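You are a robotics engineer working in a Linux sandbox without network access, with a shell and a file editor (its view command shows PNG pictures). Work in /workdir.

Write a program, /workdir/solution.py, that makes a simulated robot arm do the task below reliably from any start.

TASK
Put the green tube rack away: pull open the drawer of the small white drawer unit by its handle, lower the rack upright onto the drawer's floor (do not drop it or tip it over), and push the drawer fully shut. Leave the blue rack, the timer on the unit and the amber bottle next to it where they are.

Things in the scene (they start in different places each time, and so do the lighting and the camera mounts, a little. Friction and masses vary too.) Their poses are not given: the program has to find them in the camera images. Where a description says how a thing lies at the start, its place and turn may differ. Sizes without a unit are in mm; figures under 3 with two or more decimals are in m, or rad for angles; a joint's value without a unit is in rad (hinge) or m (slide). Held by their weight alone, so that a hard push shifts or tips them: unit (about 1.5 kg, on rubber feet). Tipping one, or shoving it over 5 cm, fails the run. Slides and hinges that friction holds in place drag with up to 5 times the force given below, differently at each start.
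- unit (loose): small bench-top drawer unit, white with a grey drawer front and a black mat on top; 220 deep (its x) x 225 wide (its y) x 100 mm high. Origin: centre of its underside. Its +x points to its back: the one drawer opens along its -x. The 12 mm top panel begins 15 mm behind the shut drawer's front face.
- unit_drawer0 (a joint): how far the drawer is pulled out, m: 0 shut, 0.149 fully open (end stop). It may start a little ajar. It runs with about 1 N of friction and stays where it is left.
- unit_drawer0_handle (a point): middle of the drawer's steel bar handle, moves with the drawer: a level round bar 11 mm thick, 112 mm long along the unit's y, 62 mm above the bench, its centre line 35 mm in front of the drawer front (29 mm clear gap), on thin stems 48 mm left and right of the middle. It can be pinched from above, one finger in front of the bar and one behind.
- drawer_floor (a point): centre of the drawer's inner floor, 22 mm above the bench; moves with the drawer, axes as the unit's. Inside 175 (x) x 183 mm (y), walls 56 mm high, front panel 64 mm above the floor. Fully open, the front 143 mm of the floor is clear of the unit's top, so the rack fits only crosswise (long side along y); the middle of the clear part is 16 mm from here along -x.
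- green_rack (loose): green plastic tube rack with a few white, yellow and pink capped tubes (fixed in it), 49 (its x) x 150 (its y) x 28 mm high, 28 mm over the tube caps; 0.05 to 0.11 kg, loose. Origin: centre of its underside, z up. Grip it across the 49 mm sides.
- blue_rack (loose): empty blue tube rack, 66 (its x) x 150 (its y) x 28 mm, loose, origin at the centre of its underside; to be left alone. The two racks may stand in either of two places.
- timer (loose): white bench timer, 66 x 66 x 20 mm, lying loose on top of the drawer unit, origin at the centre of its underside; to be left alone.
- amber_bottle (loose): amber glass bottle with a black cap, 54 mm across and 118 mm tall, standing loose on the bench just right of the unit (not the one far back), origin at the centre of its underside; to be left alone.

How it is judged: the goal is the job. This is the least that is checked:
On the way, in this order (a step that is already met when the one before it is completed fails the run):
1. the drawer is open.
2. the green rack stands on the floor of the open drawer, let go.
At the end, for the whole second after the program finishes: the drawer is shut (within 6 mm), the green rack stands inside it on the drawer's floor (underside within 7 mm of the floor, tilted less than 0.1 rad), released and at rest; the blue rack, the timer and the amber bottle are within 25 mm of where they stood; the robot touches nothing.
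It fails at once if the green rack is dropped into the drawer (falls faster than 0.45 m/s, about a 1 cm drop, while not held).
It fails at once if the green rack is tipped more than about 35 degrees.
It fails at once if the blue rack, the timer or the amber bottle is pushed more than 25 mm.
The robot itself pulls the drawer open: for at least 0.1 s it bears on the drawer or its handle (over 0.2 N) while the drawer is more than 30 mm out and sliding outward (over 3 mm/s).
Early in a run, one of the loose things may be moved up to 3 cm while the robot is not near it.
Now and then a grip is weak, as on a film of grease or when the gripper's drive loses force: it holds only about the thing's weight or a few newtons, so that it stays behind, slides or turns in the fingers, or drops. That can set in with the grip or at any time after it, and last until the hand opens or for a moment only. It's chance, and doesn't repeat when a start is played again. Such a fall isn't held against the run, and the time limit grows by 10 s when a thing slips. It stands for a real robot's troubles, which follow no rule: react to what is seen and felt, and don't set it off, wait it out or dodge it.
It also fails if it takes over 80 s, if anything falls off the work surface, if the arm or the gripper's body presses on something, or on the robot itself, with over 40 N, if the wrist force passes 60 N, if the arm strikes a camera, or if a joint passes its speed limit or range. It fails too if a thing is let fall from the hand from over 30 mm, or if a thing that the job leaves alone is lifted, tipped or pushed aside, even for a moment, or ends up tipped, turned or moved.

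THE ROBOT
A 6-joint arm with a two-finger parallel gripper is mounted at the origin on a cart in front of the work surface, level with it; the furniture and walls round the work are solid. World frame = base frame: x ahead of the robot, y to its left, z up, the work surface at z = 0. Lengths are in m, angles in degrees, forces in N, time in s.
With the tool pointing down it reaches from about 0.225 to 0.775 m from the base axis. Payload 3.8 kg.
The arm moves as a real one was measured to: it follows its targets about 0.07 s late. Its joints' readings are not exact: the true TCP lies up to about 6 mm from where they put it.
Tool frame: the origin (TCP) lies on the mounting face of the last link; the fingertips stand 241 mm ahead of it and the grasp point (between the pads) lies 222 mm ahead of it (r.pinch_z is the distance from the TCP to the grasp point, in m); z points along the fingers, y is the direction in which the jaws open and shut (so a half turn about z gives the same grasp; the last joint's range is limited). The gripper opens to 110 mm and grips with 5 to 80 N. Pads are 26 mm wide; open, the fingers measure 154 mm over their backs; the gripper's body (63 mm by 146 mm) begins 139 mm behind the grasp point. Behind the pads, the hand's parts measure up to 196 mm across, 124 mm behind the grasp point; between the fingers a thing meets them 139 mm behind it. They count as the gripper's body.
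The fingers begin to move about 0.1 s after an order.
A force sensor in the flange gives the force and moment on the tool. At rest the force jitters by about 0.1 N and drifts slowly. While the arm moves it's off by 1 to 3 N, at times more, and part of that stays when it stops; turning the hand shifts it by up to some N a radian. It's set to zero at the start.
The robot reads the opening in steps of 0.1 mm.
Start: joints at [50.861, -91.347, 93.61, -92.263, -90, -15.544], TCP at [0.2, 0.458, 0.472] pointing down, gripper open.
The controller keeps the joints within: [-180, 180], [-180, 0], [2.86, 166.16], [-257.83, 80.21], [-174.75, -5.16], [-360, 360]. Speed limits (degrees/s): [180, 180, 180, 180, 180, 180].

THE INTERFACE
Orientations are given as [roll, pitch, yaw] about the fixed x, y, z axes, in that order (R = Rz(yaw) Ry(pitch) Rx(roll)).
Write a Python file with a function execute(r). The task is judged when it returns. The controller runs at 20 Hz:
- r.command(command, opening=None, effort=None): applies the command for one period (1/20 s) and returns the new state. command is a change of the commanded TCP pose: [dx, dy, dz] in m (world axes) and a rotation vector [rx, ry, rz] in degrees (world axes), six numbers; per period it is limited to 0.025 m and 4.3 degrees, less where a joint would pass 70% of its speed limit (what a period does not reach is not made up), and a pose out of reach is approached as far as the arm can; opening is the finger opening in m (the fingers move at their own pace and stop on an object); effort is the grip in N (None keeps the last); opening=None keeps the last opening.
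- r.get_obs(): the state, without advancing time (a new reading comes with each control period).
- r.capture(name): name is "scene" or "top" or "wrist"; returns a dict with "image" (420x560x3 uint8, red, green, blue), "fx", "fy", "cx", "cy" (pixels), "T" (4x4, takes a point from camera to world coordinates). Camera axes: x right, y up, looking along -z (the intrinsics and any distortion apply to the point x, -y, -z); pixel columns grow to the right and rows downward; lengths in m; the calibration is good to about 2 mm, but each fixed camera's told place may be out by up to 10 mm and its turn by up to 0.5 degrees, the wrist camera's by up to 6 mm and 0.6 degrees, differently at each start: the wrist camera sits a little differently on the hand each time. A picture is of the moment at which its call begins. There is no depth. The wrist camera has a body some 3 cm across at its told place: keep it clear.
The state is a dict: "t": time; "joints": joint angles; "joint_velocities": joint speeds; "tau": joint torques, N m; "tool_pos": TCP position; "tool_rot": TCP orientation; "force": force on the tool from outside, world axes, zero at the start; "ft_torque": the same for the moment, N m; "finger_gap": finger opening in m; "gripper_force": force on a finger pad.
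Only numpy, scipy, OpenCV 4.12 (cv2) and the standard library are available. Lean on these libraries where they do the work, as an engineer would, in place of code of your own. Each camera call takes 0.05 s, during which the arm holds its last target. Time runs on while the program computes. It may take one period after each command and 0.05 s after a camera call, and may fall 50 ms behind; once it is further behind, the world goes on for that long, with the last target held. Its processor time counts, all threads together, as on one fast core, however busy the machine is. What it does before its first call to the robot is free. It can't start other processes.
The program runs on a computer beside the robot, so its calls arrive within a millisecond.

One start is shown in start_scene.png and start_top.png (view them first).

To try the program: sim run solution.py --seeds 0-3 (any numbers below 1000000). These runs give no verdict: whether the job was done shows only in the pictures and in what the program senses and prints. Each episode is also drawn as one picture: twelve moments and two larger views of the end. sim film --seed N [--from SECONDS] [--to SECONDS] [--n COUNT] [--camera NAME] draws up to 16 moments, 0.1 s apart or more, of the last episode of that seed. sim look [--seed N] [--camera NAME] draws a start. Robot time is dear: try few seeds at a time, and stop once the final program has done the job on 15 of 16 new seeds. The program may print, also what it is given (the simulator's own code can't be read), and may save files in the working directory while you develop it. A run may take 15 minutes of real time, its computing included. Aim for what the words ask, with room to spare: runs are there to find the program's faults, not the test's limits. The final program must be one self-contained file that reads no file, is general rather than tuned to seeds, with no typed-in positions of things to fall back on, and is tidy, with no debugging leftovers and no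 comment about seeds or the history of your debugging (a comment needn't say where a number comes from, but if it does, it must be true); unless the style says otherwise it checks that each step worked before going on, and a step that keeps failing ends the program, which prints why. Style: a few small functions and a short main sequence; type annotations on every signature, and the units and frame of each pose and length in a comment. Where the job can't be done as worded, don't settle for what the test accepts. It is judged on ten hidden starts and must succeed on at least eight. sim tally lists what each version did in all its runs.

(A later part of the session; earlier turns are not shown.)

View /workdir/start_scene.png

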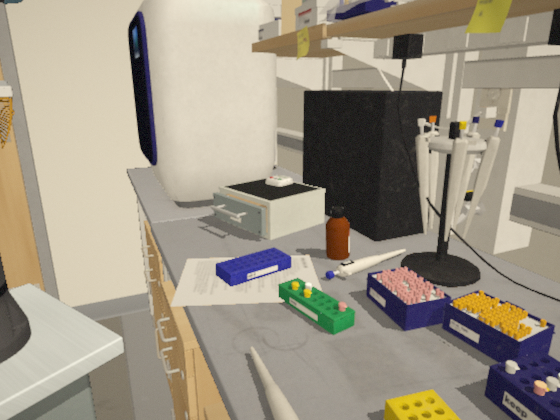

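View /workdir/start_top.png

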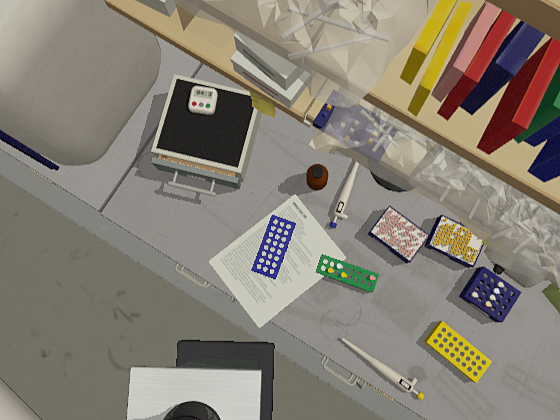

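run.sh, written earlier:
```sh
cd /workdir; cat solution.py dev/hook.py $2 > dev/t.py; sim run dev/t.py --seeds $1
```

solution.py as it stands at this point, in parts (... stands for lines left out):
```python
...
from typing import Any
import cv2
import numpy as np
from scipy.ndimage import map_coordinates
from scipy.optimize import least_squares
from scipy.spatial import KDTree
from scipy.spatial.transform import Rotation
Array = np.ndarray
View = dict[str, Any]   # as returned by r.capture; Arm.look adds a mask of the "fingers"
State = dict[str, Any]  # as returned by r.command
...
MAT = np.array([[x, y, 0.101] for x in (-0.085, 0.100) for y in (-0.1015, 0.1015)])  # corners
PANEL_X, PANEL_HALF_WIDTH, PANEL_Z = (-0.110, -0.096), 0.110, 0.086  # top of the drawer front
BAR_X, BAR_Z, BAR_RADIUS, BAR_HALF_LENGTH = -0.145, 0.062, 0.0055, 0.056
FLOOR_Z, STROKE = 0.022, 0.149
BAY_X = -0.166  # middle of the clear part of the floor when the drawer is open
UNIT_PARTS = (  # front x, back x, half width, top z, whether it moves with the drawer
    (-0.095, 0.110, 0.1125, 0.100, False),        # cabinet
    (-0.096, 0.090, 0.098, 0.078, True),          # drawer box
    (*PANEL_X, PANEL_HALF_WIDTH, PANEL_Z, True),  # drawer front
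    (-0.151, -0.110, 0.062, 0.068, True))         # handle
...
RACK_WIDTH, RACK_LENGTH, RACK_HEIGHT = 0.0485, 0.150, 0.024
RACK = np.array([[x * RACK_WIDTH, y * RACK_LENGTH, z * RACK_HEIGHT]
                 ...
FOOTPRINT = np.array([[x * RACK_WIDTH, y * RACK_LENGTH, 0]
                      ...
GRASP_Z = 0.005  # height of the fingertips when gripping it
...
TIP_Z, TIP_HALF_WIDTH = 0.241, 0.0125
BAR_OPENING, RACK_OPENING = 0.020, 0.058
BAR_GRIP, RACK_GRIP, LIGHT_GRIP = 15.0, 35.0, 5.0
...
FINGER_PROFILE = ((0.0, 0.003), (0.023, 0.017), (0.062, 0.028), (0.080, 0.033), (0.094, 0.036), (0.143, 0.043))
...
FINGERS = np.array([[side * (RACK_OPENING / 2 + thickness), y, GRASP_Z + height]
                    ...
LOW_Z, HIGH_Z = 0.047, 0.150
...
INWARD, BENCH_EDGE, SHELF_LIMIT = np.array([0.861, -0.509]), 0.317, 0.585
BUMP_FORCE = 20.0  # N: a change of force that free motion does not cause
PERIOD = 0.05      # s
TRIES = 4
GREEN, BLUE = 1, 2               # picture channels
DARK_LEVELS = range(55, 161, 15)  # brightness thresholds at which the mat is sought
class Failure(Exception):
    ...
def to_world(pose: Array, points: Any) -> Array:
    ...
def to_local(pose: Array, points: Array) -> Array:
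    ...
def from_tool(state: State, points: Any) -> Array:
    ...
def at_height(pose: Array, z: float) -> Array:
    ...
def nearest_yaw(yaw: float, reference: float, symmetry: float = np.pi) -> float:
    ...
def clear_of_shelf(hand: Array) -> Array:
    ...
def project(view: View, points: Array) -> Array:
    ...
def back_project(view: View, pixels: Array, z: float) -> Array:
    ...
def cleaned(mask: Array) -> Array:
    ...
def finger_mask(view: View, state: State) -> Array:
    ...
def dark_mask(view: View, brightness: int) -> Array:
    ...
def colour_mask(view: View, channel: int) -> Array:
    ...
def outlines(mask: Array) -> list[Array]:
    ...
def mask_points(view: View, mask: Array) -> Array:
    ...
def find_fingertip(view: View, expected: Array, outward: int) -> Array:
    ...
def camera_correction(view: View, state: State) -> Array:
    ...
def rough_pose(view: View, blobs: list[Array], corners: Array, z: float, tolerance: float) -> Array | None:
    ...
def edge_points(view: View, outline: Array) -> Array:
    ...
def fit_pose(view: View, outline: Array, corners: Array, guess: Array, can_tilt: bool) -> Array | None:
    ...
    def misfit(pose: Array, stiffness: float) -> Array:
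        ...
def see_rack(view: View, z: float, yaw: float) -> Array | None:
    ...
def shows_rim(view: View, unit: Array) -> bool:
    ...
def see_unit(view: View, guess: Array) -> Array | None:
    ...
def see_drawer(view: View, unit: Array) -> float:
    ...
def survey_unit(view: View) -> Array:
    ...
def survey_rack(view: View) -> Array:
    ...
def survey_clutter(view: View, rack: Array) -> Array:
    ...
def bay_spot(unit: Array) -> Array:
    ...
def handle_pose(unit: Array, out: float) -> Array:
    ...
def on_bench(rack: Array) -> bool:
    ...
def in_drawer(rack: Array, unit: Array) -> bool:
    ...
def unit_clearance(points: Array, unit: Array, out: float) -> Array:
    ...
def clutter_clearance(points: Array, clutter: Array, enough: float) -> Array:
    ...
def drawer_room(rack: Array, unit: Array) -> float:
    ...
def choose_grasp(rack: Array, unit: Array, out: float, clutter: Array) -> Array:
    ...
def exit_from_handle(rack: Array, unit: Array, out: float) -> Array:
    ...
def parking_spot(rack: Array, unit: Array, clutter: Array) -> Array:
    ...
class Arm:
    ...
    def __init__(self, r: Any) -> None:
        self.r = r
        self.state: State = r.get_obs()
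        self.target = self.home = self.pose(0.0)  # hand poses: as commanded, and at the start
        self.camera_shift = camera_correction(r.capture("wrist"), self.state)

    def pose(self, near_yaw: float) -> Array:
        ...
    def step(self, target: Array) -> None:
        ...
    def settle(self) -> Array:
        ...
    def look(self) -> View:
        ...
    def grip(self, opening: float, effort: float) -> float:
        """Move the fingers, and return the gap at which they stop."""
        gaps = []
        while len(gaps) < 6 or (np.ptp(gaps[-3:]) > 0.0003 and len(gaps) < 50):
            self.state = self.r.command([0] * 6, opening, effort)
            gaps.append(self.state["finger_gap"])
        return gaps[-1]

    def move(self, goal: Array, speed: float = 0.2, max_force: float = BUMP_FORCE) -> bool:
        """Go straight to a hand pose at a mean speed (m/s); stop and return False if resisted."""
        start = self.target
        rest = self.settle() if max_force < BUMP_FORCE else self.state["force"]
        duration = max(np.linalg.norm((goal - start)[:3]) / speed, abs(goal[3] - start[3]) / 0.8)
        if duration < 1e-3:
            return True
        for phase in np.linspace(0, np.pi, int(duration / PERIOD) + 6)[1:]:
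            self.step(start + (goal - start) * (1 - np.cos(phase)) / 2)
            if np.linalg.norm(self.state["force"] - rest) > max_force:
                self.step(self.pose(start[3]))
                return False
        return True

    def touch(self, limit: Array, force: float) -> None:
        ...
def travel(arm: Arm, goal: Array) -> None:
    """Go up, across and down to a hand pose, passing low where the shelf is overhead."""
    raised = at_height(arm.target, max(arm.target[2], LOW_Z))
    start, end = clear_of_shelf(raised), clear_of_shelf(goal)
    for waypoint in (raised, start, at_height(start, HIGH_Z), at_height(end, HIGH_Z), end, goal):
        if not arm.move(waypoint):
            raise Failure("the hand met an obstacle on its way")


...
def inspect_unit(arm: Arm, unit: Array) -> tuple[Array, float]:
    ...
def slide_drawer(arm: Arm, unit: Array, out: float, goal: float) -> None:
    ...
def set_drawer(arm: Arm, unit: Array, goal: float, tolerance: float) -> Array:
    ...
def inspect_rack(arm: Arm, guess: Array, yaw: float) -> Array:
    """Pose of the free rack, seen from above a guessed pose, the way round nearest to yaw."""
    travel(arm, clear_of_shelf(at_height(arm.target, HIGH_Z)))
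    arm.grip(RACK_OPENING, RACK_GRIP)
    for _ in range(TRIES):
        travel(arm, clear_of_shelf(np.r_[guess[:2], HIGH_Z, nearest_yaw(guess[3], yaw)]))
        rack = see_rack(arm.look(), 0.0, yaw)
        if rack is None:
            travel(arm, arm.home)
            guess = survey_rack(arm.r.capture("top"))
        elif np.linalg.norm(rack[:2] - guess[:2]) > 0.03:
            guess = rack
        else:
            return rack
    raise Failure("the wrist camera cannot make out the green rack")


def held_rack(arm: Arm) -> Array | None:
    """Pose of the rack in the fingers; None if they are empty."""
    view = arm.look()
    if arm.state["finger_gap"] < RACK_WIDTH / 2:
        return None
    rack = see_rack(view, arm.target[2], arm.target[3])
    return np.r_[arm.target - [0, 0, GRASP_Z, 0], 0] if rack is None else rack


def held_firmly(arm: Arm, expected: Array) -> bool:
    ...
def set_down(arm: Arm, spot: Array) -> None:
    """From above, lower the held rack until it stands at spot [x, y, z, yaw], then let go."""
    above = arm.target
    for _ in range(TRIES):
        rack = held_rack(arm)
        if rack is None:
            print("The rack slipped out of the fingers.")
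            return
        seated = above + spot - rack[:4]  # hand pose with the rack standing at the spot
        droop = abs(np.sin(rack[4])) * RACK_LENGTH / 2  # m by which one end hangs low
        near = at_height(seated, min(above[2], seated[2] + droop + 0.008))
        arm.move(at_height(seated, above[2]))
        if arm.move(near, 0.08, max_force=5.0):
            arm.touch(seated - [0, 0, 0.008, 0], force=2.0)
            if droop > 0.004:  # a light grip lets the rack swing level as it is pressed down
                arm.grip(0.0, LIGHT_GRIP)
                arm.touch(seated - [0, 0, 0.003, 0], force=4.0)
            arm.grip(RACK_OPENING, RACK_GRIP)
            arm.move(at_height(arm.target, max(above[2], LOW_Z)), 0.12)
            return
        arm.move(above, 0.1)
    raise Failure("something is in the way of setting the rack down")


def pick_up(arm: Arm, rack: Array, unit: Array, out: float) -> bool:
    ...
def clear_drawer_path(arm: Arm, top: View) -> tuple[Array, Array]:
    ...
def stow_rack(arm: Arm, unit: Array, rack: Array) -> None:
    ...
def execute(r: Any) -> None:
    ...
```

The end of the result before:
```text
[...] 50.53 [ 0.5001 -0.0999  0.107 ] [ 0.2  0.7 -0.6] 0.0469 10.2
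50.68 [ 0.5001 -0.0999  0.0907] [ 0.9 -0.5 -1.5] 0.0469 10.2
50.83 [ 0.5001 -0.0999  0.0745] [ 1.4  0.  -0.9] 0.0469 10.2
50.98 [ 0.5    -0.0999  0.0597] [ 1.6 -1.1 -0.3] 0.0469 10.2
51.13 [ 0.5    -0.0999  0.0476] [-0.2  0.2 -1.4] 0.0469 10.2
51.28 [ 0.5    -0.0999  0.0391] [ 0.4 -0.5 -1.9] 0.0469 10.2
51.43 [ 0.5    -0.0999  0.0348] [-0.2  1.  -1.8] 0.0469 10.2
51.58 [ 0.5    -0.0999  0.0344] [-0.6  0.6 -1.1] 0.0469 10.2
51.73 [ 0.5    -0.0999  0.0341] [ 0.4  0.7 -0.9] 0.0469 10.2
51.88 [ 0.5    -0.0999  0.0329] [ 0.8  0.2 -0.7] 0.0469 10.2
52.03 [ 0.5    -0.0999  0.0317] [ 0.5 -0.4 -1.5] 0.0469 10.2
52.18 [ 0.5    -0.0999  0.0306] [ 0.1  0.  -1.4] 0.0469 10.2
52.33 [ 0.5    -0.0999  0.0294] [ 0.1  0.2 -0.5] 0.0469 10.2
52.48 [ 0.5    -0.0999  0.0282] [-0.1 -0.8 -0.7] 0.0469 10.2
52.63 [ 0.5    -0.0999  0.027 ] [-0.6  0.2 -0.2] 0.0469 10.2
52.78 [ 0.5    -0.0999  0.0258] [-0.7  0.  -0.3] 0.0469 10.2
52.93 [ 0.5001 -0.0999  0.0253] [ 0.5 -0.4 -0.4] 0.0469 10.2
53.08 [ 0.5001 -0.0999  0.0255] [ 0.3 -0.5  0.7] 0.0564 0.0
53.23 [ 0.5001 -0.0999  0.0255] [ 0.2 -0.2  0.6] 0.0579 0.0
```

```bash
cd /workdir; python3 - <<'E'
s=open('solution.py').read()
def rep(a,b):
    global s
    assert s.count(a)==1,(a,s.count(a));s=s.replace(a,b)
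rep('''        self.camera_shift = camera''','''        self.held_gap = 0.0  # m: the finger gap on the thing that was gripped, 0 if none
        self.camera_shift = camera''')
rep('''        return gaps[-1]
''','''        self.held_gap = gaps[-1] if opening == 0 else 0.0
        return gaps[-1]

    def lost_grip(self) -> bool:
        """Whether the gripped thing has left the fingers."""
        return self.state["finger_gap"] < self.held_gap - 0.005
''')
rep("stop and return False if resisted.","stop and return False if resisted or the grip is lost.")
rep('''- rest) > max_force:''','''- rest) > max_force or self.lost_grip():''')
rep('''passing low where the shelf is overhead."""''','''passing low beneath the shelf; stop where a grip is lost."""''')
rep('''        if not arm.move(waypoint):
            raise''','''        arrived = arm.move(waypoint)
        if arm.lost_grip():
            return
        if not arrived:
            raise''')
rep('''    travel(arm, clear_of_shelf(at_height(arm.target, HIGH_Z)))
''','')
rep('''arm.state["finger_gap"] < RACK_WIDTH / 2:''','arm.lost_grip():')
rep('''        seated = above + spot - rack[:4]  # hand pose with the rack standing at the spot
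        droop = abs(np.sin(rack[4])) * RACK_LENGTH / 2  # m by which one end hangs low
        near = at_height(seated, min(above[2], seated[2] + droop + 0.008))
        arm.move(at_height(seated, above[2]))
        if arm.move(near, 0.08, max_force=5.0):
            arm.touch(seated - [0, 0, 0.008, 0], force=2.0)
            if droop > 0.004:  # a light grip lets the rack swing level as it is pressed down
                arm.grip(0.0, LIGHT_GRIP)
                arm.touch(seated - [0, 0, 0.003, 0], force=4.0)
''','''        seated = at_height(above + spot - rack[:4], spot[2] + to_local(rack, above[:3])[2])  # hand pose
        deepest = seated - [0, 0, 0.008, 0]
        air = to_world(rack, RACK)[:, 2].min() - spot[2]  # m beneath the rack's lowest corner
        arm.move(at_height(seated, above[2]))
        if arm.move(at_height(seated, above[2] - max(0.0, air - 0.008)), 0.07, max_force=5.0):
            arm.touch(deepest, force=2.0)
            if arm.target[2] > seated[2] + 0.003:  # a light grip lets a tilted rack swing level
                arm.grip(0.0, LIGHT_GRIP)
                arm.touch(deepest, force=4.0)
''')
open('solution.py','w').write(s)
E
python3 -m pyflakes solution.py
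mk(){ cat > dev/$1.py <<E
_F={'t':None}
def _fault(s,c,o,e):
    p=s['tool_pos']-[0,0,.241]
    if _F['t'] is None and s['gripper_force']>30 and ($2): _F['t']=s['t'];print('INJECT',s['t']);return c,.053,e
    if _F['t'] is not None and 0<_F['t']<s['t']-.25: _F['t']=-1;return c,0.0,e
    return c,o,e
E
}; mk fa "p[2]>.14 and p[1]>-.31"; mk fb "p[1]>0 and p[2]<.10"; mk fc "p[2]>.14 and p[1]>-.045"
for a in "4 fa" "1 fb" "2 fc"; do set -- $a; bash dev/run.sh $1 dev/$2.py | grep -v -e held_firmly.True -e exit_from -e survey_unit -e see_unit; done
```

```text
seed 4: ran (49.7 s, 0.05 s of it while the program computed)
  peaks (forces smoothed over 0.04 s; joint_speed as a share of its limit): {'wrist_N': 9.29, 'joint_speed': 0.24}
  printed:
    0.1 camera_correction [ 0.0006 -0.0029  0.0044]
    0.1 survey_rack [ 0.3361 -0.3336  0.      2.4611  0.    ]
    0.1 drawer_room 0.24435923835739237 tip [0.2001 0.4582 0.2314] dF 0.0 gf 0.0
    3.6 see_drawer 0.028000000000000032
    6.0 grip 0.008316 tip [0.4618 0.0814 0.0477] dF 0.7 gf 15.0
    10.9 see_drawer 0.14800000000000013
    14.1 see_rack [ 0.3587 -0.3456 -0.002  -0.677  -0.034 ]
    14.3 choose_grasp [ 0.3588 -0.3454  0.003  -0.677 ] tip [ 0.3361 -0.3336  0.15  ] dF 0.0 gf 0.0
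    15.7 see_rack [ 0.3592 -0.3455 -0.002  -0.6788 -0.0326]
    15.7 choose_grasp [ 0.3593 -0.3453  0.003  -0.6788] tip [ 0.3588 -0.3454  0.047 ] dF 0.0 gf 0.0
    17.6 grip 0.045672000000000004 tip [ 0.3593 -0.3453  0.003 ] dF 1.2 gf 35.0
    18.2 see_rack [ 0.3595 -0.3452  0.0107 -0.6775 -0.0253]
    19.2 see_rack [ 0.3595 -0.3452  0.0428 -0.6776 -0.0256]
    INJECT 20.55
    21.1 move False tip [ 0.4014 -0.1814  0.1501] dF 14.7 gf 0.0
    The rack slipped out of the fingers.
    22.4 see_rack [ 0.3797 -0.2439  0.0175 -0.7653  0.1926]
    23.1 see_rack [ 0.3797 -0.2452  0.0117 -0.767   0.1455]
    The rack does not stand in the drawer yet.
    23.4 choose_grasp [ 0.3792 -0.2457  0.0167 -0.767 ] tip [ 0.3797 -0.2439  0.15  ] dF 0.0 gf 0.0
    24.6 see_rack [ 0.3804 -0.2448  0.0128 -0.7673  0.1578]
    24.6 choose_grasp [ 0.3799 -0.2454  0.0178 -0.7673] tip [ 0.3792 -0.2457  0.0587] dF 0.0 gf 0.0
    26.4 grip 0.046068000000000005 tip [ 0.3799 -0.2454  0.0178] dF 0.6 gf 34.8
    27.1 see_rack [ 0.381  -0.2449  0.0257 -0.7656  0.167 ]
    28.1 see_rack [ 0.381  -0.2449  0.0547 -0.7654  0.168 ]
    31.1 see_rack [ 0.4692  0.0803  0.146  -0.2835  0.1697]
    34.4 touch None tip [0.4678 0.0785 0.039 ] dF 1.9 gf 34.8
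    34.6 grip 0.04752000000000001 tip [0.4678 0.0785 0.0392] dF 1.9 gf 4.9
    36.9 touch None tip [0.4678 0.0785 0.0242] dF 7.2 gf 5.0
    39.0 see_rack [ 0.4668  0.0756  0.02   -0.2961 -0.0387]
    39.6 see_drawer 0.14800000000000013
    42.6 grip 0.008316 tip [0.3466 0.1151 0.0475] dF 1.0 gf 15.0
    46.1 touch None tip [0.4896 0.0733 0.0474] dF 8.4 gf 15.0
    48.4 see_drawer -0.0004999999999999952
    The rack is in the drawer and the drawer is shut.
    /workdir/dev/log/3756.pkl
seed 4 drawn, picture: /workdir/pics/film_14_4.png
1 run
seed 1: ran (37.95 s, 0.05 s of it while the program computed)
  peaks (forces smoothed over 0.04 s; joint_speed as a share of its limit): {'wrist_N': 10.7, 'joint_speed': 0.5}
  printed:
    0.1 camera_correction [ 0.0047  0.002  -0.0001]
    0.1 survey_rack [ 0.4204 -0.3647  0.      1.4192  0.    ]
    0.1 drawer_room 0.2474768290149189 tip [0.2001 0.4582 0.2314] dF 0.0 gf 0.0
    4.2 see_drawer 0.008500000000000013
    6.7 grip 0.008316 tip [0.4503 0.0483 0.0472] dF 1.5 gf 15.0
    11.8 see_drawer 0.14850000000000013
    14.6 move True tip [ 0.4204 -0.3638  0.1499] dF 6.3 gf 0.0
    14.8 see_rack [ 0.4483 -0.3681 -0.0028  1.4142 -0.0205]
    15.1 choose_grasp [ 0.4482 -0.3681  0.0022  1.4142] tip [ 0.4204 -0.3646  0.15  ] dF 0.0 gf 0.0
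    16.4 see_rack [ 0.4482 -0.3679 -0.0019  1.4139 -0.0142]
    16.4 choose_grasp [ 0.4482 -0.3679  0.0031  1.4139] tip [ 0.4482 -0.3681  0.047 ] dF 0.0 gf 0.0
    18.3 grip 0.045540000000000004 tip [ 0.4482 -0.3679  0.003 ] dF 0.6 gf 35.0
    18.9 see_rack [ 0.4482 -0.3678  0.0106  1.415  -0.0115]
    19.9 see_rack [ 0.4481 -0.3678  0.0428  1.4153 -0.008 ]
    23.0 move True tip [0.4378 0.0488 0.1499] dF 6.6 gf 35.0
    23.5 see_rack [ 0.4378  0.0497  0.1459 -0.1125 -0.0134]
    INJECT 24.9
    25.4 move False tip [0.4378 0.0499 0.0502] dF 2.9 gf 0.0
    25.6 move False tip [0.4379 0.0499 0.0526] dF 3.7 gf 0.0
    The rack slipped out of the fingers.
    27.3 see_rack [ 0.4345  0.0541  0.0207 -0.1056 -0.022 ]
    27.9 see_drawer 0.14850000000000013
    30.9 grip 0.008316 tip [0.3111 0.0642 0.0473] dF 1.0 gf 15.0
    34.4 touch None tip [0.4596 0.0473 0.0472] dF 8.8 gf 15.0
    36.6 see_drawer 5.204170427930421e-18
    The rack is in the drawer and the drawer is shut.
    /workdir/dev/log/d8a1.pkl
seed 1 drawn, picture: /workdir/pics/film_15_1.png
1 run
seed 2: ran (38.46 s, 0.06 s of it while the program computed)
  peaks (forces smoothed over 0.04 s; joint_speed as a share of its limit): {'wrist_N': 10.58, 'joint_speed': 0.25}
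  printed:
    0.1 camera_correction [-0.0008  0.0033  0.0021]
    0.1 survey_rack [ 0.5776 -0.2119  0.      2.5059  0.    ]
    0.1 drawer_room 0.035505870293440836 tip [0.2001 0.4582 0.2314] dF 0.0 gf 0.0
    4.2 see_drawer 0.015000000000000019
    6.6 see_rack [ 0.5783 -0.2056 -0.0036 -0.6578 -0.0582]
    6.6 drawer_room 0.019896951128122634 tip [ 0.5542 -0.2119  0.15  ] dF 0.0 gf 0.0
    8.6 see_drawer 0.015500000000000019
    11.0 grip 0.008316 tip [0.449  0.0539 0.0482] dF 1.1 gf 15.0
    16.1 see_drawer 0.14700000000000013
    18.4 see_rack [ 0.5782 -0.2057 -0.0037 -0.6549 -0.052 ]
    18.7 choose_grasp [ 0.5784 -0.2055  0.0013 -0.6549] tip [ 0.5579 -0.2056  0.15  ] dF 0.0 gf 0.0
    20.3 see_rack [ 0.5784 -0.2047 -0.0025 -0.654  -0.0425]
    20.3 choose_grasp [ 0.5785 -0.2045  0.0025 -0.654 ] tip [ 0.5784 -0.2055  0.047 ] dF 0.0 gf 0.0
    22.1 grip 0.045672000000000004 tip [ 0.5785 -0.2046  0.0025] dF 0.6 gf 35.0
    22.9 see_rack [ 0.5784 -0.2043  0.0103 -0.6546 -0.0275]
    23.9 see_rack [ 0.5784 -0.2043  0.0429 -0.6546 -0.0251]
    INJECT 26.0
    26.6 move False tip [0.4455 0.0522 0.1501] dF 3.9 gf 0.0
    The rack slipped out of the fingers.
    27.9 see_rack [ 0.4439  0.0514  0.0213 -0.1944 -0.0123]
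    28.4 see_drawer 0.14700000000000013
    31.4 grip 0.008316 tip [0.3232 0.093  0.0481] dF 1.0 gf 15.0
    33.9 move True tip [0.4596 0.0516 0.0481] dF 6.2 gf 15.0
    34.9 touch None tip [0.4647 0.0502 0.048 ] dF 8.1 gf 15.0
    37.1 see_drawer 5.204170427930421e-18
    The rack is in the drawer and the drawer is shut.
    /workdir/dev/log/1af5.pkl
seed 2 drawn, picture: /workdir/pics/film_16_2.png
1 run
```

View /workdir/pics/film_14_4.png

```bash
cd /workdir; cat solution.py; awk 'length>115' solution.py | wc -l
```

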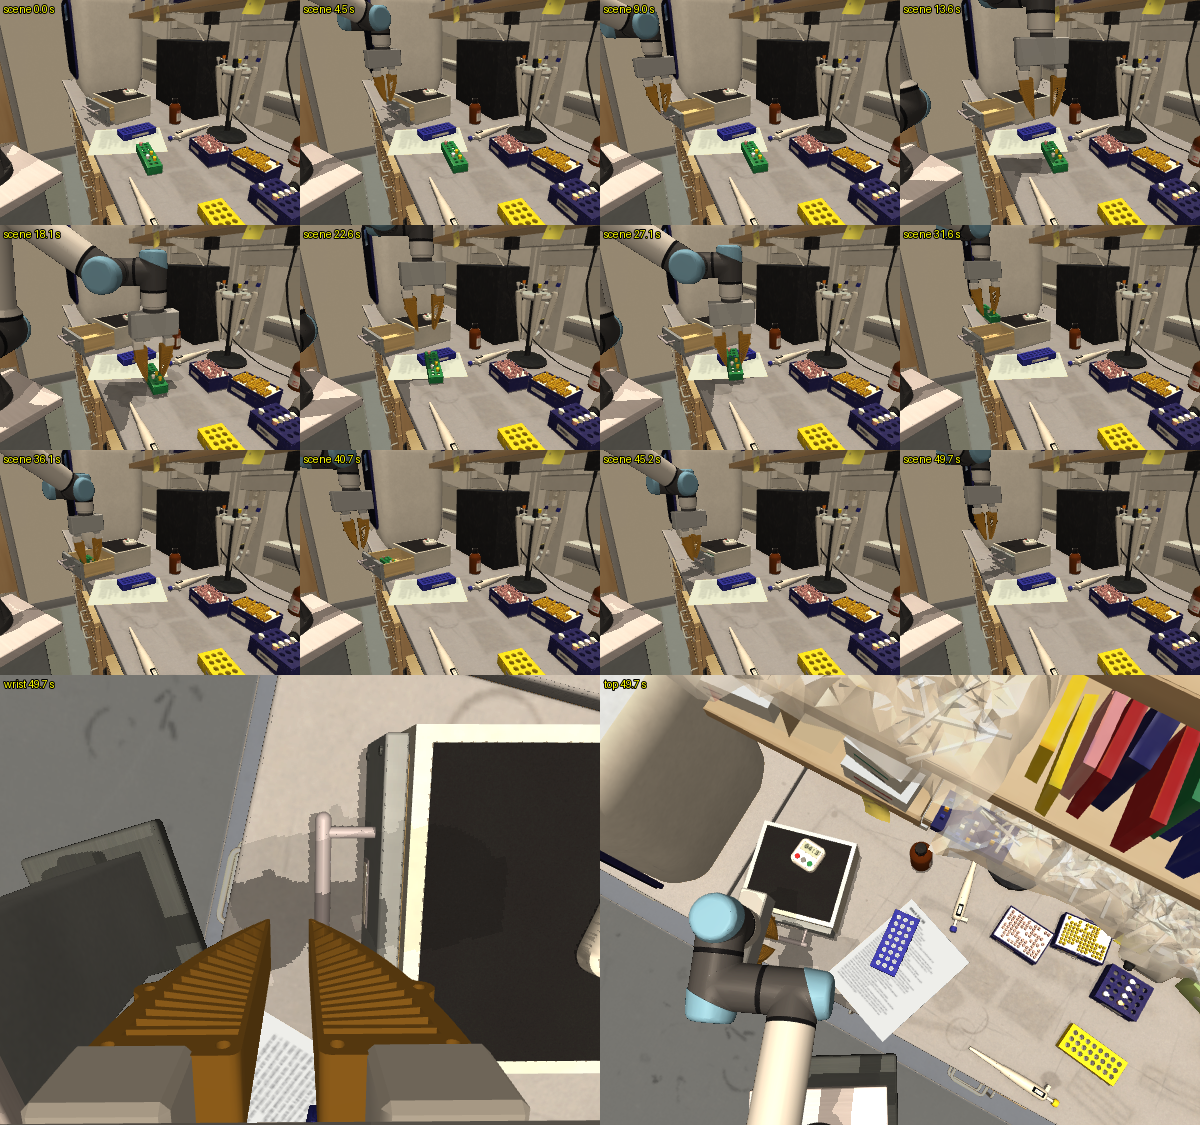

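```text
"""Put the green tube rack away in the drawer of the small drawer unit.

Units are m, rad, N and s, and the frame is the world's, unless a comment says otherwise.
A thing's pose is [x, y, z, yaw, tilt]: the centre of its underside, the heading of its own x
axis, and its turn about that axis. A hand pose is [x, y, z, yaw]: the point midway between
the fingertips, which always point down, and the heading of the line along which the jaws move.
"""
from typing import Any

import cv2
import numpy as np
from scipy.ndimage import map_coordinates
from scipy.optimize import least_squares
from scipy.spatial import KDTree
from scipy.spatial.transform import Rotation

Array = np.ndarray
View = dict[str, Any]   # as returned by r.capture; Arm.look adds a mask of the "fingers"
State = dict[str, Any]  # as returned by r.command

# Drawer unit: m, in the unit's frame with the drawer shut.
MAT = np.array([[x, y, 0.101] for x in (-0.085, 0.100) for y in (-0.1015, 0.1015)])  # corners
PANEL_X, PANEL_HALF_WIDTH, PANEL_Z = (-0.110, -0.096), 0.110, 0.086  # top of the drawer front
BAR_X, BAR_Z, BAR_RADIUS, BAR_HALF_LENGTH = -0.145, 0.062, 0.0055, 0.056
FLOOR_Z, STROKE = 0.022, 0.149
BAY_X = -0.166  # middle of the clear part of the floor when the drawer is open
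UNIT_PARTS = (  # front x, back x, half width, top z, whether it moves with the drawer
    (-0.095, 0.110, 0.1125, 0.100, False),        # cabinet
    (-0.096, 0.090, 0.098, 0.078, True),          # drawer box
    (*PANEL_X, PANEL_HALF_WIDTH, PANEL_Z, True),  # drawer front
    (-0.151, -0.110, 0.062, 0.068, True))         # handle

# Green rack: m, in the rack's frame. The height is that of the green body, without the caps.
RACK_WIDTH, RACK_LENGTH, RACK_HEIGHT = 0.0485, 0.150, 0.024
RACK = np.array([[x * RACK_WIDTH, y * RACK_LENGTH, z * RACK_HEIGHT]
                 for x in (-0.5, 0.5) for y in (-0.5, 0.5) for z in (0, 1)])  # corners
FOOTPRINT = np.array([[x * RACK_WIDTH, y * RACK_LENGTH, 0]
                      for x in (-0.5, 0, 0.5) for y in np.linspace(-0.5, 0.5, 11)])
GRASP_Z = 0.005  # height of the fingertips when gripping it

# Hand: m in the tool frame, and grips in N.
TIP_Z, TIP_HALF_WIDTH = 0.241, 0.0125
BAR_OPENING, RACK_OPENING = 0.020, 0.058
BAR_GRIP, RACK_GRIP, LIGHT_GRIP = 15.0, 35.0, 5.0
# The fingers are wedges: (distance from the tip, thickness), m.
FINGER_PROFILE = ((0.0, 0.003), (0.023, 0.017), (0.062, 0.028), (0.080, 0.033), (0.094, 0.036), (0.143, 0.043))
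# Their backs when open round the middle of the rack: m, in the rack's frame.
FINGERS = np.array([[side * (RACK_OPENING / 2 + thickness), y, GRASP_Z + height]
                    for height, thickness in FINGER_PROFILE[1:-1]
                    for side in (-1, 1) for y in (-0.015, -0.005, 0.005, 0.015)])

# Fingertip heights, m: just above a rack, and above everything loose on the bench.
LOW_Z, HIGH_Z = 0.047, 0.150
# Limits set by the fixed furniture, as distances (m) from the base along the world direction INWARD:
# the bench's front edge, and where the wrist clears the shelf only with the fingertips at LOW_Z or below.
INWARD, BENCH_EDGE, SHELF_LIMIT = np.array([0.861, -0.509]), 0.317, 0.585

BUMP_FORCE = 20.0  # N: a change of force that free motion does not cause
PERIOD = 0.05      # s
TRIES = 4
GREEN, BLUE = 1, 2               # picture channels
DARK_LEVELS = range(55, 161, 15)  # brightness thresholds at which the mat is sought


class Failure(Exception):
    """A step cannot be completed; the message says why."""


# ---------------------------------------------------------------- geometry

def to_world(pose: Array, points: Any) -> Array:
    """World positions of points given in the frame of a thing at pose."""
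    return Rotation.from_euler("xz", [pose[4], pose[3]]).apply(points) + pose[:3]


def to_local(pose: Array, points: Array) -> Array:
    """World points in the frame of a thing at pose."""
    return (points - pose[:3]) @ Rotation.from_euler("xz", [pose[4], pose[3]]).as_matrix()


def from_tool(state: State, points: Any) -> Array:
    """World positions of points given in the tool frame."""
    return Rotation.from_euler("xyz", state["tool_rot"], degrees=True).apply(points) + state["tool_pos"]


def at_height(pose: Array, z: float) -> Array:
    """The hand pose at world height z with the place and yaw of a hand's or thing's pose."""
    return np.array([pose[0], pose[1], z, pose[3]])


def nearest_yaw(yaw: float, reference: float, symmetry: float = np.pi) -> float:
    """The equivalent of yaw that is closest to the reference."""
    return reference + (yaw - reference + symmetry / 2) % symmetry - symmetry / 2


def clear_of_shelf(hand: Array) -> Array:
    """The hand pose, drawn back along world x until the shelf no longer limits its height."""
    excess = max(0.0, INWARD @ hand[:2] - SHELF_LIMIT)
    return hand - [excess / INWARD[0], 0, 0, 0]


def project(view: View, points: Array) -> Array:
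    """Pixels (column, row) of world points."""
    p = (points - view["T"][:3, 3]) @ view["T"][:3, :3]
    return p[..., :2] / p[..., 2:] * [-view["fx"], view["fy"]] + [view["cx"], view["cy"]]


def back_project(view: View, pixels: Array, z: float) -> Array:
    """World points at height z that are seen at the pixels (column, row)."""
    slopes = (pixels - [view["cx"], view["cy"]]) / [view["fx"], -view["fy"]]
    rays = np.c_[slopes, -np.ones(len(slopes))] @ view["T"][:3, :3].T
    return view["T"][:3, 3] + rays * (z - view["T"][2, 3]) / rays[:, 2:]


# ---------------------------------------------------------------- vision

def cleaned(mask: Array) -> Array:
    """A mask with its specks removed and its pinholes filled."""
    mask = cv2.medianBlur(mask.astype(np.uint8), 3)
    return cv2.morphologyEx(mask, cv2.MORPH_CLOSE, np.ones((3, 3), np.uint8))


def finger_mask(view: View, state: State) -> Array:
    """Pixels of a wrist picture that the fingers cover."""
    mask = np.zeros(view["image"].shape[:2], np.uint8)
    for side in (-1, 1):
        wedge = [[x, side * (state["finger_gap"] / 2 + y), TIP_Z - height]  # tool frame
                 for height, thickness in FINGER_PROFILE for y in (0, thickness) for x in (-0.014, 0.014)]
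        cv2.fillConvexPoly(mask, cv2.convexHull(project(view, from_tool(state, wedge)).astype(np.int32)), 1)
    return mask


def dark_mask(view: View, brightness: int) -> Array:
    """Grey or black pixels up to a brightness (0 to 255)."""
    return cleaned(cv2.inRange(cv2.cvtColor(view["image"], cv2.COLOR_RGB2HSV), (0, 0, 0), (180, 170, brightness)))


def colour_mask(view: View, channel: int) -> Array:
    """Pixels in which one colour channel stands out, whether in shadow or in glare."""
    image = view["image"].astype(np.int16)
    lead = image[..., channel] - np.maximum(image[..., channel - 1], image[..., channel - 2])
    return cleaned(lead > 6 + 0.1 * image[..., channel])


def outlines(mask: Array) -> list[Array]:
    """Outer contours (pixels) of the sizeable blobs in a mask."""
    contours, _ = cv2.findContours(mask, cv2.RETR_EXTERNAL, cv2.CHAIN_APPROX_NONE)
    return [c[:, 0] for c in contours if cv2.contourArea(c) > 200]


def mask_points(view: View, mask: Array) -> Array:
    """World (x, y) of a sample of a mask's pixels, taken to be as high as a rack."""
    return back_project(view, 2 * np.argwhere(mask[::2, ::2])[:, ::-1], RACK_HEIGHT)[:, :2]


def find_fingertip(view: View, expected: Array, outward: int) -> Array:
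    """Pixel, near the expected one, of the corner of the finger that runs out to the left (-1) or right (1)."""
    zoom, half, reach = 4, 12, 40  # enlargement; half sizes of the template and of the window, pixels
    row, column = np.mgrid[-half * zoom:half * zoom, -half * zoom:half * zoom] + 0.5
    wedge = (outward * column > -0.04 * row) & (row > np.maximum(0, 0.35 * (outward * column - 2 * zoom)))
    left, top = expected.astype(int) - reach
    window = view["image"][top:top + 2 * reach, left:left + 2 * reach, BLUE]  # orange is dark in blue
    window = cv2.resize(window.astype(np.float32), None, fx=zoom, fy=zoom)
    _, score, _, corner = cv2.minMaxLoc(cv2.matchTemplate(window, np.float32(~wedge), cv2.TM_CCOEFF_NORMED))
    if score < 0.7:
        raise Failure("the wrist camera does not show the fingertips")
    return np.array(corner) / zoom + [left, top] + half - 0.5


def camera_correction(view: View, state: State) -> Array:
    """Shift of the wrist camera (m, own frame) that puts the open fingertips where they are seen."""
    tips = from_tool(state, [[-TIP_HALF_WIDTH, side * state["finger_gap"] / 2, TIP_Z] for side in (1, -1)])
    seen = [find_fingertip(view, pixel, outward) for pixel, outward in zip(project(view, tips), (-1, 1))]
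    axes = view["T"][:3, :3]
    return least_squares(lambda shift: (project(view, tips - axes @ shift) - seen).ravel(), np.zeros(3)).x


def rough_pose(view: View, blobs: list[Array], corners: Array, z: float, tolerance: float) -> Array | None:
    """Pose at height z of the blob most like the top of a box, if its sides match within tolerance."""
    size, best = np.ptp(corners, axis=0)[:2], None
    for blob in blobs:
        points = back_project(view, blob, z + corners[:, 2].max())[:, :2].astype(np.float32)
        centre, sides, degrees = cv2.minAreaRect(points)
        error = np.abs(np.sort(sides) - size).max()
        if error < tolerance and cv2.contourArea(cv2.convexHull(points)) > 0.7 * np.prod(sides):
            yaw = np.radians(degrees + (90 if sides[0] > sides[1] else 0))
            best, tolerance = np.array([*centre, z, yaw, 0.0]), error
    return best


def edge_points(view: View, outline: Array) -> Array:
    """Sub-pixel edge points of a convex thing's outline, leaving out notches, fingers and picture borders."""
    hidden = view["fingers"].copy()
    hidden[[0, -1]] = hidden[:, [0, -1]] = 1
    hidden = cv2.dilate(hidden, np.ones((9, 9), np.uint8))
    hull = cv2.fillConvexPoly(np.zeros(hidden.shape, np.float32), cv2.convexHull(outline), 1)
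    hull = cv2.GaussianBlur(hull, (0, 0), 2)
    column, row = outline[::2].T
    keep = (hidden[row, column] == 0) & (hull[row, column] < 0.93)
    column, row = column[keep], row[keep]
    normals = np.c_[hull[row, column + 1] - hull[row, column - 1], hull[row + 1, column] - hull[row - 1, column]]
    normals /= np.linalg.norm(normals, axis=1, keepdims=True) + 1e-9
    points, steps = np.c_[column, row], np.arange(-2.5, 2, 0.5)
    across = (points[:, None] + steps[:, None] * normals[:, None]).T[::-1]
    change = sum(np.diff(map_coordinates(channel, across, float, order=1), axis=0) ** 2
                 for channel in cv2.split(view["image"])) + 1e-9
    return points + normals * ((steps[1:] - 0.25) @ change / change.sum(axis=0))[:, None]


def fit_pose(view: View, outline: Array, corners: Array, guess: Array, can_tilt: bool) -> Array | None:
    """Pose at which a convex model's silhouette follows an outline in a wrist picture, if one does."""
    points = edge_points(view, outline)
    if len(points) < 40:
        return None
    prior = np.array([0, 0, 30, 0, 3 if can_tilt else 1e4])  # pixels per m or rad from the guess

    def misfit(pose: Array, stiffness: float) -> Array:
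        pixels = project(view, to_world(pose, corners))
        hull = pixels[cv2.convexHull(pixels.astype(np.float32), returnPoints=False).ravel()]
        normals = (np.roll(hull, -1, axis=0) - hull)[:, ::-1] * [1, -1]
        normals /= np.linalg.norm(normals, axis=1, keepdims=True)
        outside = (points @ normals.T - (hull * normals).sum(axis=1)).max(axis=1)
        return np.r_[outside, stiffness * prior * (pose - guess)]

    pose = guess
    for loss, stiffness in (("linear", 100), ("soft_l1", 1), ("cauchy", 1)):
        pose = least_squares(misfit, pose, args=(stiffness,), loss=loss, x_scale=[1, 1, 1, 10, 10], max_nfev=40).x
    return pose if np.mean(np.abs(misfit(pose, 0)) < 2) > 0.75 else None


def see_rack(view: View, z: float, yaw: float) -> Array | None:
    """Pose of the green rack in a wrist picture: at about height z, the way round nearest to yaw."""
    outline = max(outlines(colour_mask(view, GREEN)), key=cv2.contourArea, default=None)
    guess = None if outline is None else rough_pose(view, [outline], RACK, z, tolerance=0.1)
    if guess is None:
        return None
    guess[3] = nearest_yaw(guess[3], yaw)
    return fit_pose(view, outline, RACK, guess, can_tilt=True)


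def shows_rim(view: View, unit: Array) -> bool:
    """Whether the picture turns from black mat to white rim just where this pose of the unit says."""
    front, left, z = MAT[1]  # the corner that the fingers never hide; unit frame
    edge = np.r_[np.linspace([front, 0, z], [front, left - 0.01, z], 20),
                 np.linspace([front + 0.01, left, z], [front + 0.05, left, z], 10)]
    grey = view["image"].mean(axis=2)
    rim, mat = (map_coordinates(grey, project(view, to_world(unit, edge + [-d, d, 0])).T[::-1], order=1)
                for d in (0.003, -0.003))
    return np.sum(rim > 1.3 * mat) >= max(15, 0.85 * np.count_nonzero(rim))


def see_unit(view: View, guess: Array) -> Array | None:
    """Pose of the unit, from its black mat in a wrist picture."""
    expected = np.zeros(view["image"].shape[:2], np.uint8)
    cv2.fillConvexPoly(expected, cv2.convexHull(project(view, to_world(guess, MAT)).astype(np.int32)), 1)
    for brightness in DARK_LEVELS:
        for blob in outlines(dark_mask(view, brightness) * (1 - view["fingers"])):
            if np.sum(cv2.fillPoly(np.zeros_like(expected), [blob], 1) & expected) > 0.45 * expected.sum():
                unit = fit_pose(view, blob, MAT, guess, can_tilt=False)
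                if unit is not None and abs(unit[2]) < 0.02 and shows_rim(view, unit):
                    return unit
    return None


def see_drawer(view: View, unit: Array) -> float:
    """How far the drawer is out (m): where the edges of its front and handle best match the picture."""
    along_panel = np.arange(-PANEL_HALF_WIDTH, PANEL_HALF_WIDTH, 0.004)
    along_bar = np.arange(-BAR_HALF_LENGTH, BAR_HALF_LENGTH, 0.002)
    edges = [[x, y, PANEL_Z] for x in PANEL_X for y in along_panel]  # unit frame
    edges += [[BAR_X + side * BAR_RADIUS, y, BAR_Z] for side in (-1, 1) for y in along_bar]
    travels = np.arange(-0.006, STROKE + 0.008, 0.0005)
    outward = to_world(unit, [-1, 0, 0]) - unit[:3]
    pixels = project(view, to_world(unit, edges) + travels[:, None, None] * outward)
    contrast = np.abs(np.gradient(np.log(view["image"] + np.float32(10)), axis=1)).max(axis=2)
    contrast[cv2.dilate(view["fingers"], np.ones((7, 7), np.uint8)) > 0] = 0
    samples = map_coordinates(contrast, [pixels[..., 1], pixels[..., 0]], order=1)
    return float(travels[np.argmax((samples / (samples + 0.08)).mean(axis=1))])


def survey_unit(view: View) -> Array:
    """Rough pose of the unit, which faces the robot, in the top picture."""
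    blobs = [blob for brightness in DARK_LEVELS for blob in outlines(dark_mask(view, brightness))]
    unit = rough_pose(view, blobs, MAT, 0.0, tolerance=0.025)
< truncated lines 284-338 >
...abs(y) - half_width), np.inf))
    return np.min(gaps, axis=(0, -1))


def clutter_clearance(points: Array, clutter: Array, enough: float) -> Array:
    """Least level distance (m), up to enough, from each set of world points to the clutter's (x, y) points."""
    distances, _ = KDTree(clutter).query(points[..., :2], distance_upper_bound=enough)
    return np.minimum(distances.min(axis=-1), enough)


def drawer_room(rack: Array, unit: Array) -> float:
    """Room (m) that the open drawer would leave for the rack and the fingers round it."""
    return float(unit_clearance(to_world(rack, np.r_[FOOTPRINT, FINGERS]), unit, STROKE))


def choose_grasp(rack: Array, unit: Array, out: float, clutter: Array) -> Array:
    """The hand pose across the rack, as near its middle as leaves room for the fingers."""
    shifts = np.linspace(-0.05, 0.05, 21)  # m along the rack's y
    fingers = np.array([to_world(rack, FINGERS + [0, shift, 0]) for shift in shifts])
    room = clutter_clearance(fingers[:, FINGERS[:, 2] < LOW_Z], clutter, enough=0.008)
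    if on_bench(rack):
        room = np.minimum(room, unit_clearance(fingers, unit, out))
    shift = shifts[np.argmax(room - 0.05 * np.abs(shifts))]
    return np.r_[to_world(rack, [0, shift, GRASP_Z]), rack[3]]


def exit_from_handle(rack: Array, unit: Array, out: float) -> Array:
    """The change of hand pose that draws the rack out from under the handle; zero if it is not there."""
    x, y, _ = to_local(unit, to_world(rack, FOOTPRINT)).T
    beneath = x[np.abs(y) < BAR_HALF_LENGTH + 0.02] - (BAR_X - out - 2 * BAR_RADIUS)
    distance = beneath.max(initial=0.0) if on_bench(rack) else 0.0
    return handle_pose(unit, distance) - handle_pose(unit, 0.0)


def parking_spot(rack: Array, unit: Array, clutter: Array) -> Array:
    """A free spot [x, y, z, yaw] for the rack on the bench nearby, to the right of the drawer's path."""
    places = rack[:3] + np.mgrid[-0.3:0.3:0.015, -0.45:0.15:0.015, 0:1].reshape(3, -1).T
    depth = places[:, :2] @ INWARD
    places = places[(depth > BENCH_EDGE) & (depth < SHELF_LIMIT) & (to_local(unit, places)[:, 1] < 0)]
    options = []
    for turn in np.radians(np.arange(-90, 90, 15)):
        points = places[:, None] + to_world(np.r_[0, 0, 0, rack[3] + turn, 0], np.r_[FOOTPRINT, FINGERS])
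        fits = ((unit_clearance(points, unit, STROKE) > 0.012)
                & ((points[..., :2] @ INWARD).min(axis=1) > BENCH_EDGE + 0.025))
        for place, room in zip(places[fits], clutter_clearance(points[fits], clutter, enough=0.035)):
            if room > 0.015:
                cost = 0.03 * np.linalg.norm(place - rack[:3]) + 0.002 * abs(turn) - room
                options.append((cost, *place, rack[3] + turn))
    if not options:
        raise Failure("the rack is in the drawer's way and there is no free spot for it")
    return np.array(min(options)[1:])


# ---------------------------------------------------------------- motion

class Arm:
    """The robot, moved by hand poses, with its wrist camera calibrated on the fingertips."""

    def __init__(self, r: Any) -> None:
        self.r = r
        self.state: State = r.get_obs()
        self.target = self.home = self.pose(0.0)  # hand poses: as commanded, and at the start
        self.held_gap = 0.0  # m: the finger gap on the thing that was gripped, 0 if none
        self.camera_shift = camera_correction(r.capture("wrist"), self.state)

    def pose(self, near_yaw: float) -> Array:
        """The measured hand pose, its yaw within half a turn of near_yaw."""
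        yaw = nearest_yaw(np.radians(self.state["tool_rot"][2] + 90), near_yaw, 2 * np.pi)
        return np.r_[self.state["tool_pos"] - [0, 0, TIP_Z], yaw]

    def step(self, target: Array) -> None:
        """Command a hand pose for one period."""
        change = target - self.target
        self.state = self.r.command([*change[:3], 0, 0, np.degrees(change[3])])
        self.target = target

    def settle(self) -> Array:
        """Let the arm come to rest, and return the force on the tool."""
        forces = []
        for _ in range(4):
            self.step(self.target)
            forces.append(self.state["force"])
        return np.mean(forces[2:], axis=0)

    def look(self) -> View:
        """A wrist picture, taken at rest."""
        self.settle()
        view = self.r.capture("wrist")
        shift = np.eye(4)
        shift[:3, 3] = self.camera_shift
        view["T"] = view["T"] @ shift
        view["fingers"] = finger_mask(view, self.state)
        return view

    def grip(self, opening: float, effort: float) -> float:
        """Move the fingers, and return the gap at which they stop."""
        gaps = []
        while len(gaps) < 6 or (np.ptp(gaps[-3:]) > 0.0003 and len(gaps) < 50):
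            self.state = self.r.command([0] * 6, opening, effort)
            gaps.append(self.state["finger_gap"])
        self.held_gap = gaps[-1] if opening == 0 else 0.0
        return gaps[-1]

    def lost_grip(self) -> bool:
        """Whether the gripped thing has left the fingers."""
        return self.state["finger_gap"] < self.held_gap - 0.005

    def move(self, goal: Array, speed: float = 0.2, max_force: float = BUMP_FORCE) -> bool:
        """Go straight to a hand pose at a mean speed (m/s); stop and return False if resisted or the grip is lost."""
        start = self.target
        rest = self.settle() if max_force < BUMP_FORCE else self.state["force"]
        duration = max(np.linalg.norm((goal - start)[:3]) / speed, abs(goal[3] - start[3]) / 0.8)
        if duration < 1e-3:
            return True
        for phase in np.linspace(0, np.pi, int(duration / PERIOD) + 6)[1:]:
            self.step(start + (goal - start) * (1 - np.cos(phase)) / 2)
            if np.linalg.norm(self.state["force"] - rest) > max_force or self.lost_grip():
                self.step(self.pose(start[3]))
                return False
        return True

    def touch(self, limit: Array, force: float) -> None:
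        """Creep at 8 mm/s towards a hand pose, stopping once something resists with the given force."""
        start, rest, reach = self.target, self.settle(), (limit - self.target)[:3]
        length = np.linalg.norm(reach)
        for target in np.linspace(start, limit, int(length / (0.008 * PERIOD)) + 2)[1:]:
            self.step(target)
            if (rest - self.state["force"]) @ reach > force * length:
                self.step(self.pose(start[3]))
                return


def travel(arm: Arm, goal: Array) -> None:
    """Go up, across and down to a hand pose, passing low beneath the shelf; stop where a grip is lost."""
    raised = at_height(arm.target, max(arm.target[2], LOW_Z))
    start, end = clear_of_shelf(raised), clear_of_shelf(goal)
    for waypoint in (raised, start, at_height(start, HIGH_Z), at_height(end, HIGH_Z), end, goal):
        arrived = arm.move(waypoint)
        if arm.lost_grip():
            return
        if not arrived:
            raise Failure("the hand met an obstacle on its way")


# ---------------------------------------------------------------- the drawer

def inspect_unit(arm: Arm, unit: Array) -> tuple[Array, float]:
    """Look from above the drawer; return the unit's pose and how far the drawer is out (m)."""
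    arm.r.command([0] * 6, BAR_OPENING, BAR_GRIP)
    for _ in range(TRIES):
        travel(arm, at_height(bay_spot(unit), HIGH_Z))
        view = arm.look()
        seen = see_unit(view, unit)
        if seen is None:
            travel(arm, arm.home)
            unit = survey_unit(arm.r.capture("top"))
        elif np.linalg.norm((seen - unit)[:2]) > 0.008:
            unit = seen
        else:
            return seen, see_drawer(view, seen)
    raise Failure("the wrist camera cannot make out the drawer unit")


def slide_drawer(arm: Arm, unit: Array, out: float, goal: float) -> None:
    """Pinch the handle, take the drawer from out to goal (m, 0 is shut), and let go."""
    handle = handle_pose(unit, out)
    travel(arm, at_height(handle, PANEL_Z + 0.01))
    if arm.move(handle, 0.05, max_force=6.0) and arm.grip(0.0, BAR_GRIP) > BAR_RADIUS:
        arm.move(handle_pose(unit, max(goal, 0.004)), 0.07, max_force=11.0)
        if goal == 0:
            arm.touch(handle_pose(unit, -0.003), force=4.0)
    arm.grip(BAR_OPENING, BAR_GRIP)
    arm.move(at_height(arm.target, PANEL_Z + 0.01), 0.1)


def set_drawer(arm: Arm, unit: Array, goal: float, tolerance: float) -> Array:
    """Slide the drawer until it is seen to be out by goal, within tolerance (m); return the unit's pose."""
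    unit, out = inspect_unit(arm, unit)
    for _ in range(TRIES):
        slide_drawer(arm, unit, out, goal)
        unit, out = inspect_unit(arm, unit)
        if abs(out - goal) < tolerance:
            return unit
        print(f"The drawer is {out * 1000:.0f} mm out instead of {goal * 1000:.0f} mm.")
    raise Failure("the drawer will not " + ("open" if goal else "shut"))


# ---------------------------------------------------------------- the rack

def inspect_rack(arm: Arm, guess: Array, yaw: float) -> Array:
    """Pose of the free rack, seen from above a guessed pose, the way round nearest to yaw."""
    arm.grip(RACK_OPENING, RACK_GRIP)
    for _ in range(TRIES):
        travel(arm, clear_of_shelf(np.r_[guess[:2], HIGH_Z, nearest_yaw(guess[3], yaw)]))
        rack = see_rack(arm.look(), 0.0, yaw)
        if rack is None:
            travel(arm, arm.home)
            guess = survey_rack(arm.r.capture("top"))
        elif np.linalg.norm(rack[:2] - guess[:2]) > 0.03:
            guess = rack
        else:
            return rack
    raise Failure("the wrist camera cannot make out the green rack")


def held_rack(arm: Arm) -> Array | None:
    """Pose of the rack in the fingers; None if they are empty."""
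    view = arm.look()
    if arm.lost_grip():
        return None
    rack = see_rack(view, arm.target[2], arm.target[3])
    return np.r_[arm.target - [0, 0, GRASP_Z, 0], 0] if rack is None else rack


def held_firmly(arm: Arm, expected: Array) -> bool:
    """Whether the rack is being squeezed and has kept the height and tilt of its expected pose."""
    rack = held_rack(arm)
    return (rack is not None and arm.state["gripper_force"] > RACK_GRIP / 2
            and expected[2] - rack[2] < 0.006 and abs(rack[4] - expected[4]) < 0.08)


def set_down(arm: Arm, spot: Array) -> None:
    """From above, lower the held rack until it stands at spot [x, y, z, yaw], then let go."""
    above = arm.target
    for _ in range(TRIES):
        rack = held_rack(arm)
        if rack is None:
            print("The rack slipped out of the fingers.")
            return
        seated = at_height(above + spot - rack[:4], spot[2] + to_local(rack, above[:3])[2])  # hand pose
        deepest = seated - [0, 0, 0.008, 0]
        air = to_world(rack, RACK)[:, 2].min() - spot[2]  # m beneath the rack's lowest corner
        arm.move(at_height(seated, above[2]))
        if arm.move(at_height(seated, above[2] - max(0.0, air - 0.008)), 0.07, max_force=5.0):
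            arm.touch(deepest, force=2.0)
            if arm.target[2] > seated[2] + 0.003:  # a light grip lets a tilted rack swing level
                arm.grip(0.0, LIGHT_GRIP)
                arm.touch(deepest, force=4.0)
            arm.grip(RACK_OPENING, RACK_GRIP)
            arm.move(at_height(arm.target, max(above[2], LOW_Z)), 0.12)
            return
        arm.move(above, 0.1)
    raise Failure("something is in the way of setting the rack down")


def pick_up(arm: Arm, rack: Array, unit: Array, out: float) -> bool:
    """Grip the rack and lift it, with the drawer out by out (m); if the grip is poor, let go and return False."""
    hover = LOW_Z + (0.0 if on_bench(rack) else rack[2])  # fingertip height
    view = arm.look()
    clutter = mask_points(view, colour_mask(view, BLUE))
    travel(arm, at_height(choose_grasp(rack, unit, out, clutter), hover))
    closer = see_rack(arm.look(), rack[2], rack[3])
    rack = rack if closer is None else closer
    grasp = choose_grasp(rack, unit, out, clutter)
    arm.move(at_height(grasp, hover))
    if not arm.move(grasp, 0.05, max_force=5.0):
        grasp = arm.target + [0, 0, 0.003, 0]
        arm.move(grasp)
    too_shallow = to_local(rack, grasp[:3])[2] > RACK_HEIGHT - 0.007
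    if too_shallow or abs(arm.grip(0.0, RACK_GRIP) - RACK_WIDTH) > 0.008:
        arm.grip(RACK_OPENING, RACK_GRIP)
        arm.move(at_height(grasp, hover), 0.1)
        return False
    aside = exit_from_handle(rack, unit, out)
    arm.move(grasp + [0, 0, 0.012, 0], 0.06)
    for lift in (0.012, hover - grasp[2]):
        arm.move(grasp + aside + [0, 0, lift, 0], 0.06)
        if not held_firmly(arm, rack + [0, 0, lift, 0, 0]):
            print("The grip on the rack is weak.")
            set_down(arm, rack[:4] + aside)
            return False
    return True


def clear_drawer_path(arm: Arm, top: View) -> tuple[Array, Array]:
    """Find the unit and the rack, park the rack if it is in the drawer's way, and return both poses."""
    rough_unit, rough_rack = survey_unit(top), survey_rack(top)
    if drawer_room(rough_rack, rough_unit) > 0.045:
        return rough_unit, rough_rack
    unit, out = inspect_unit(arm, rough_unit)
    rack = inspect_rack(arm, rough_rack, unit[3])
    top_error = (rough_unit - unit + rough_rack - rack)[:2] / 2
    for _ in range(TRIES):
        if on_bench(rack) and drawer_room(rack, unit) > 0.004:
            return unit, rack
        spot = parking_spot(np.r_[at_height(rack, unit[2]), 0], unit, survey_clutter(top, rough_rack) - top_error)
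        if pick_up(arm, rack, unit, out):
            travel(arm, at_height(spot, HIGH_Z))
            set_down(arm, spot)
        rack = inspect_rack(arm, arm.target, unit[3])
    raise Failure("the rack could not be moved out of the drawer's way")


def stow_rack(arm: Arm, unit: Array, rack: Array) -> None:
    """Move the rack into the open drawer, until it is seen standing there."""
    rack = inspect_rack(arm, rack, unit[3])
    for _ in range(TRIES):
        if pick_up(arm, rack, unit, STROKE):
            travel(arm, at_height(bay_spot(unit), HIGH_Z))
            seen = see_unit(arm.look(), unit)
            unit = unit if seen is None else seen
            set_down(arm, bay_spot(unit))
        rack = inspect_rack(arm, arm.target, unit[3])
        if in_drawer(rack, unit):
            return
        print("The rack does not stand in the drawer yet.")
    raise Failure("the rack could not be put into the drawer")


def execute(r: Any) -> None:
    try:
        arm = Arm(r)
        unit, rack = clear_drawer_path(arm, r.capture("top"))
        unit = set_drawer(arm, unit, goal=STROKE - 0.001, tolerance=0.006)
        stow_rack(arm, unit, rack)
        set_drawer(arm, unit, goal=0.0, tolerance=0.003)
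        print("The rack is in the drawer and the drawer is shut.")
    except Failure as why:
        print(f"Stopped: {why}.")
1
```

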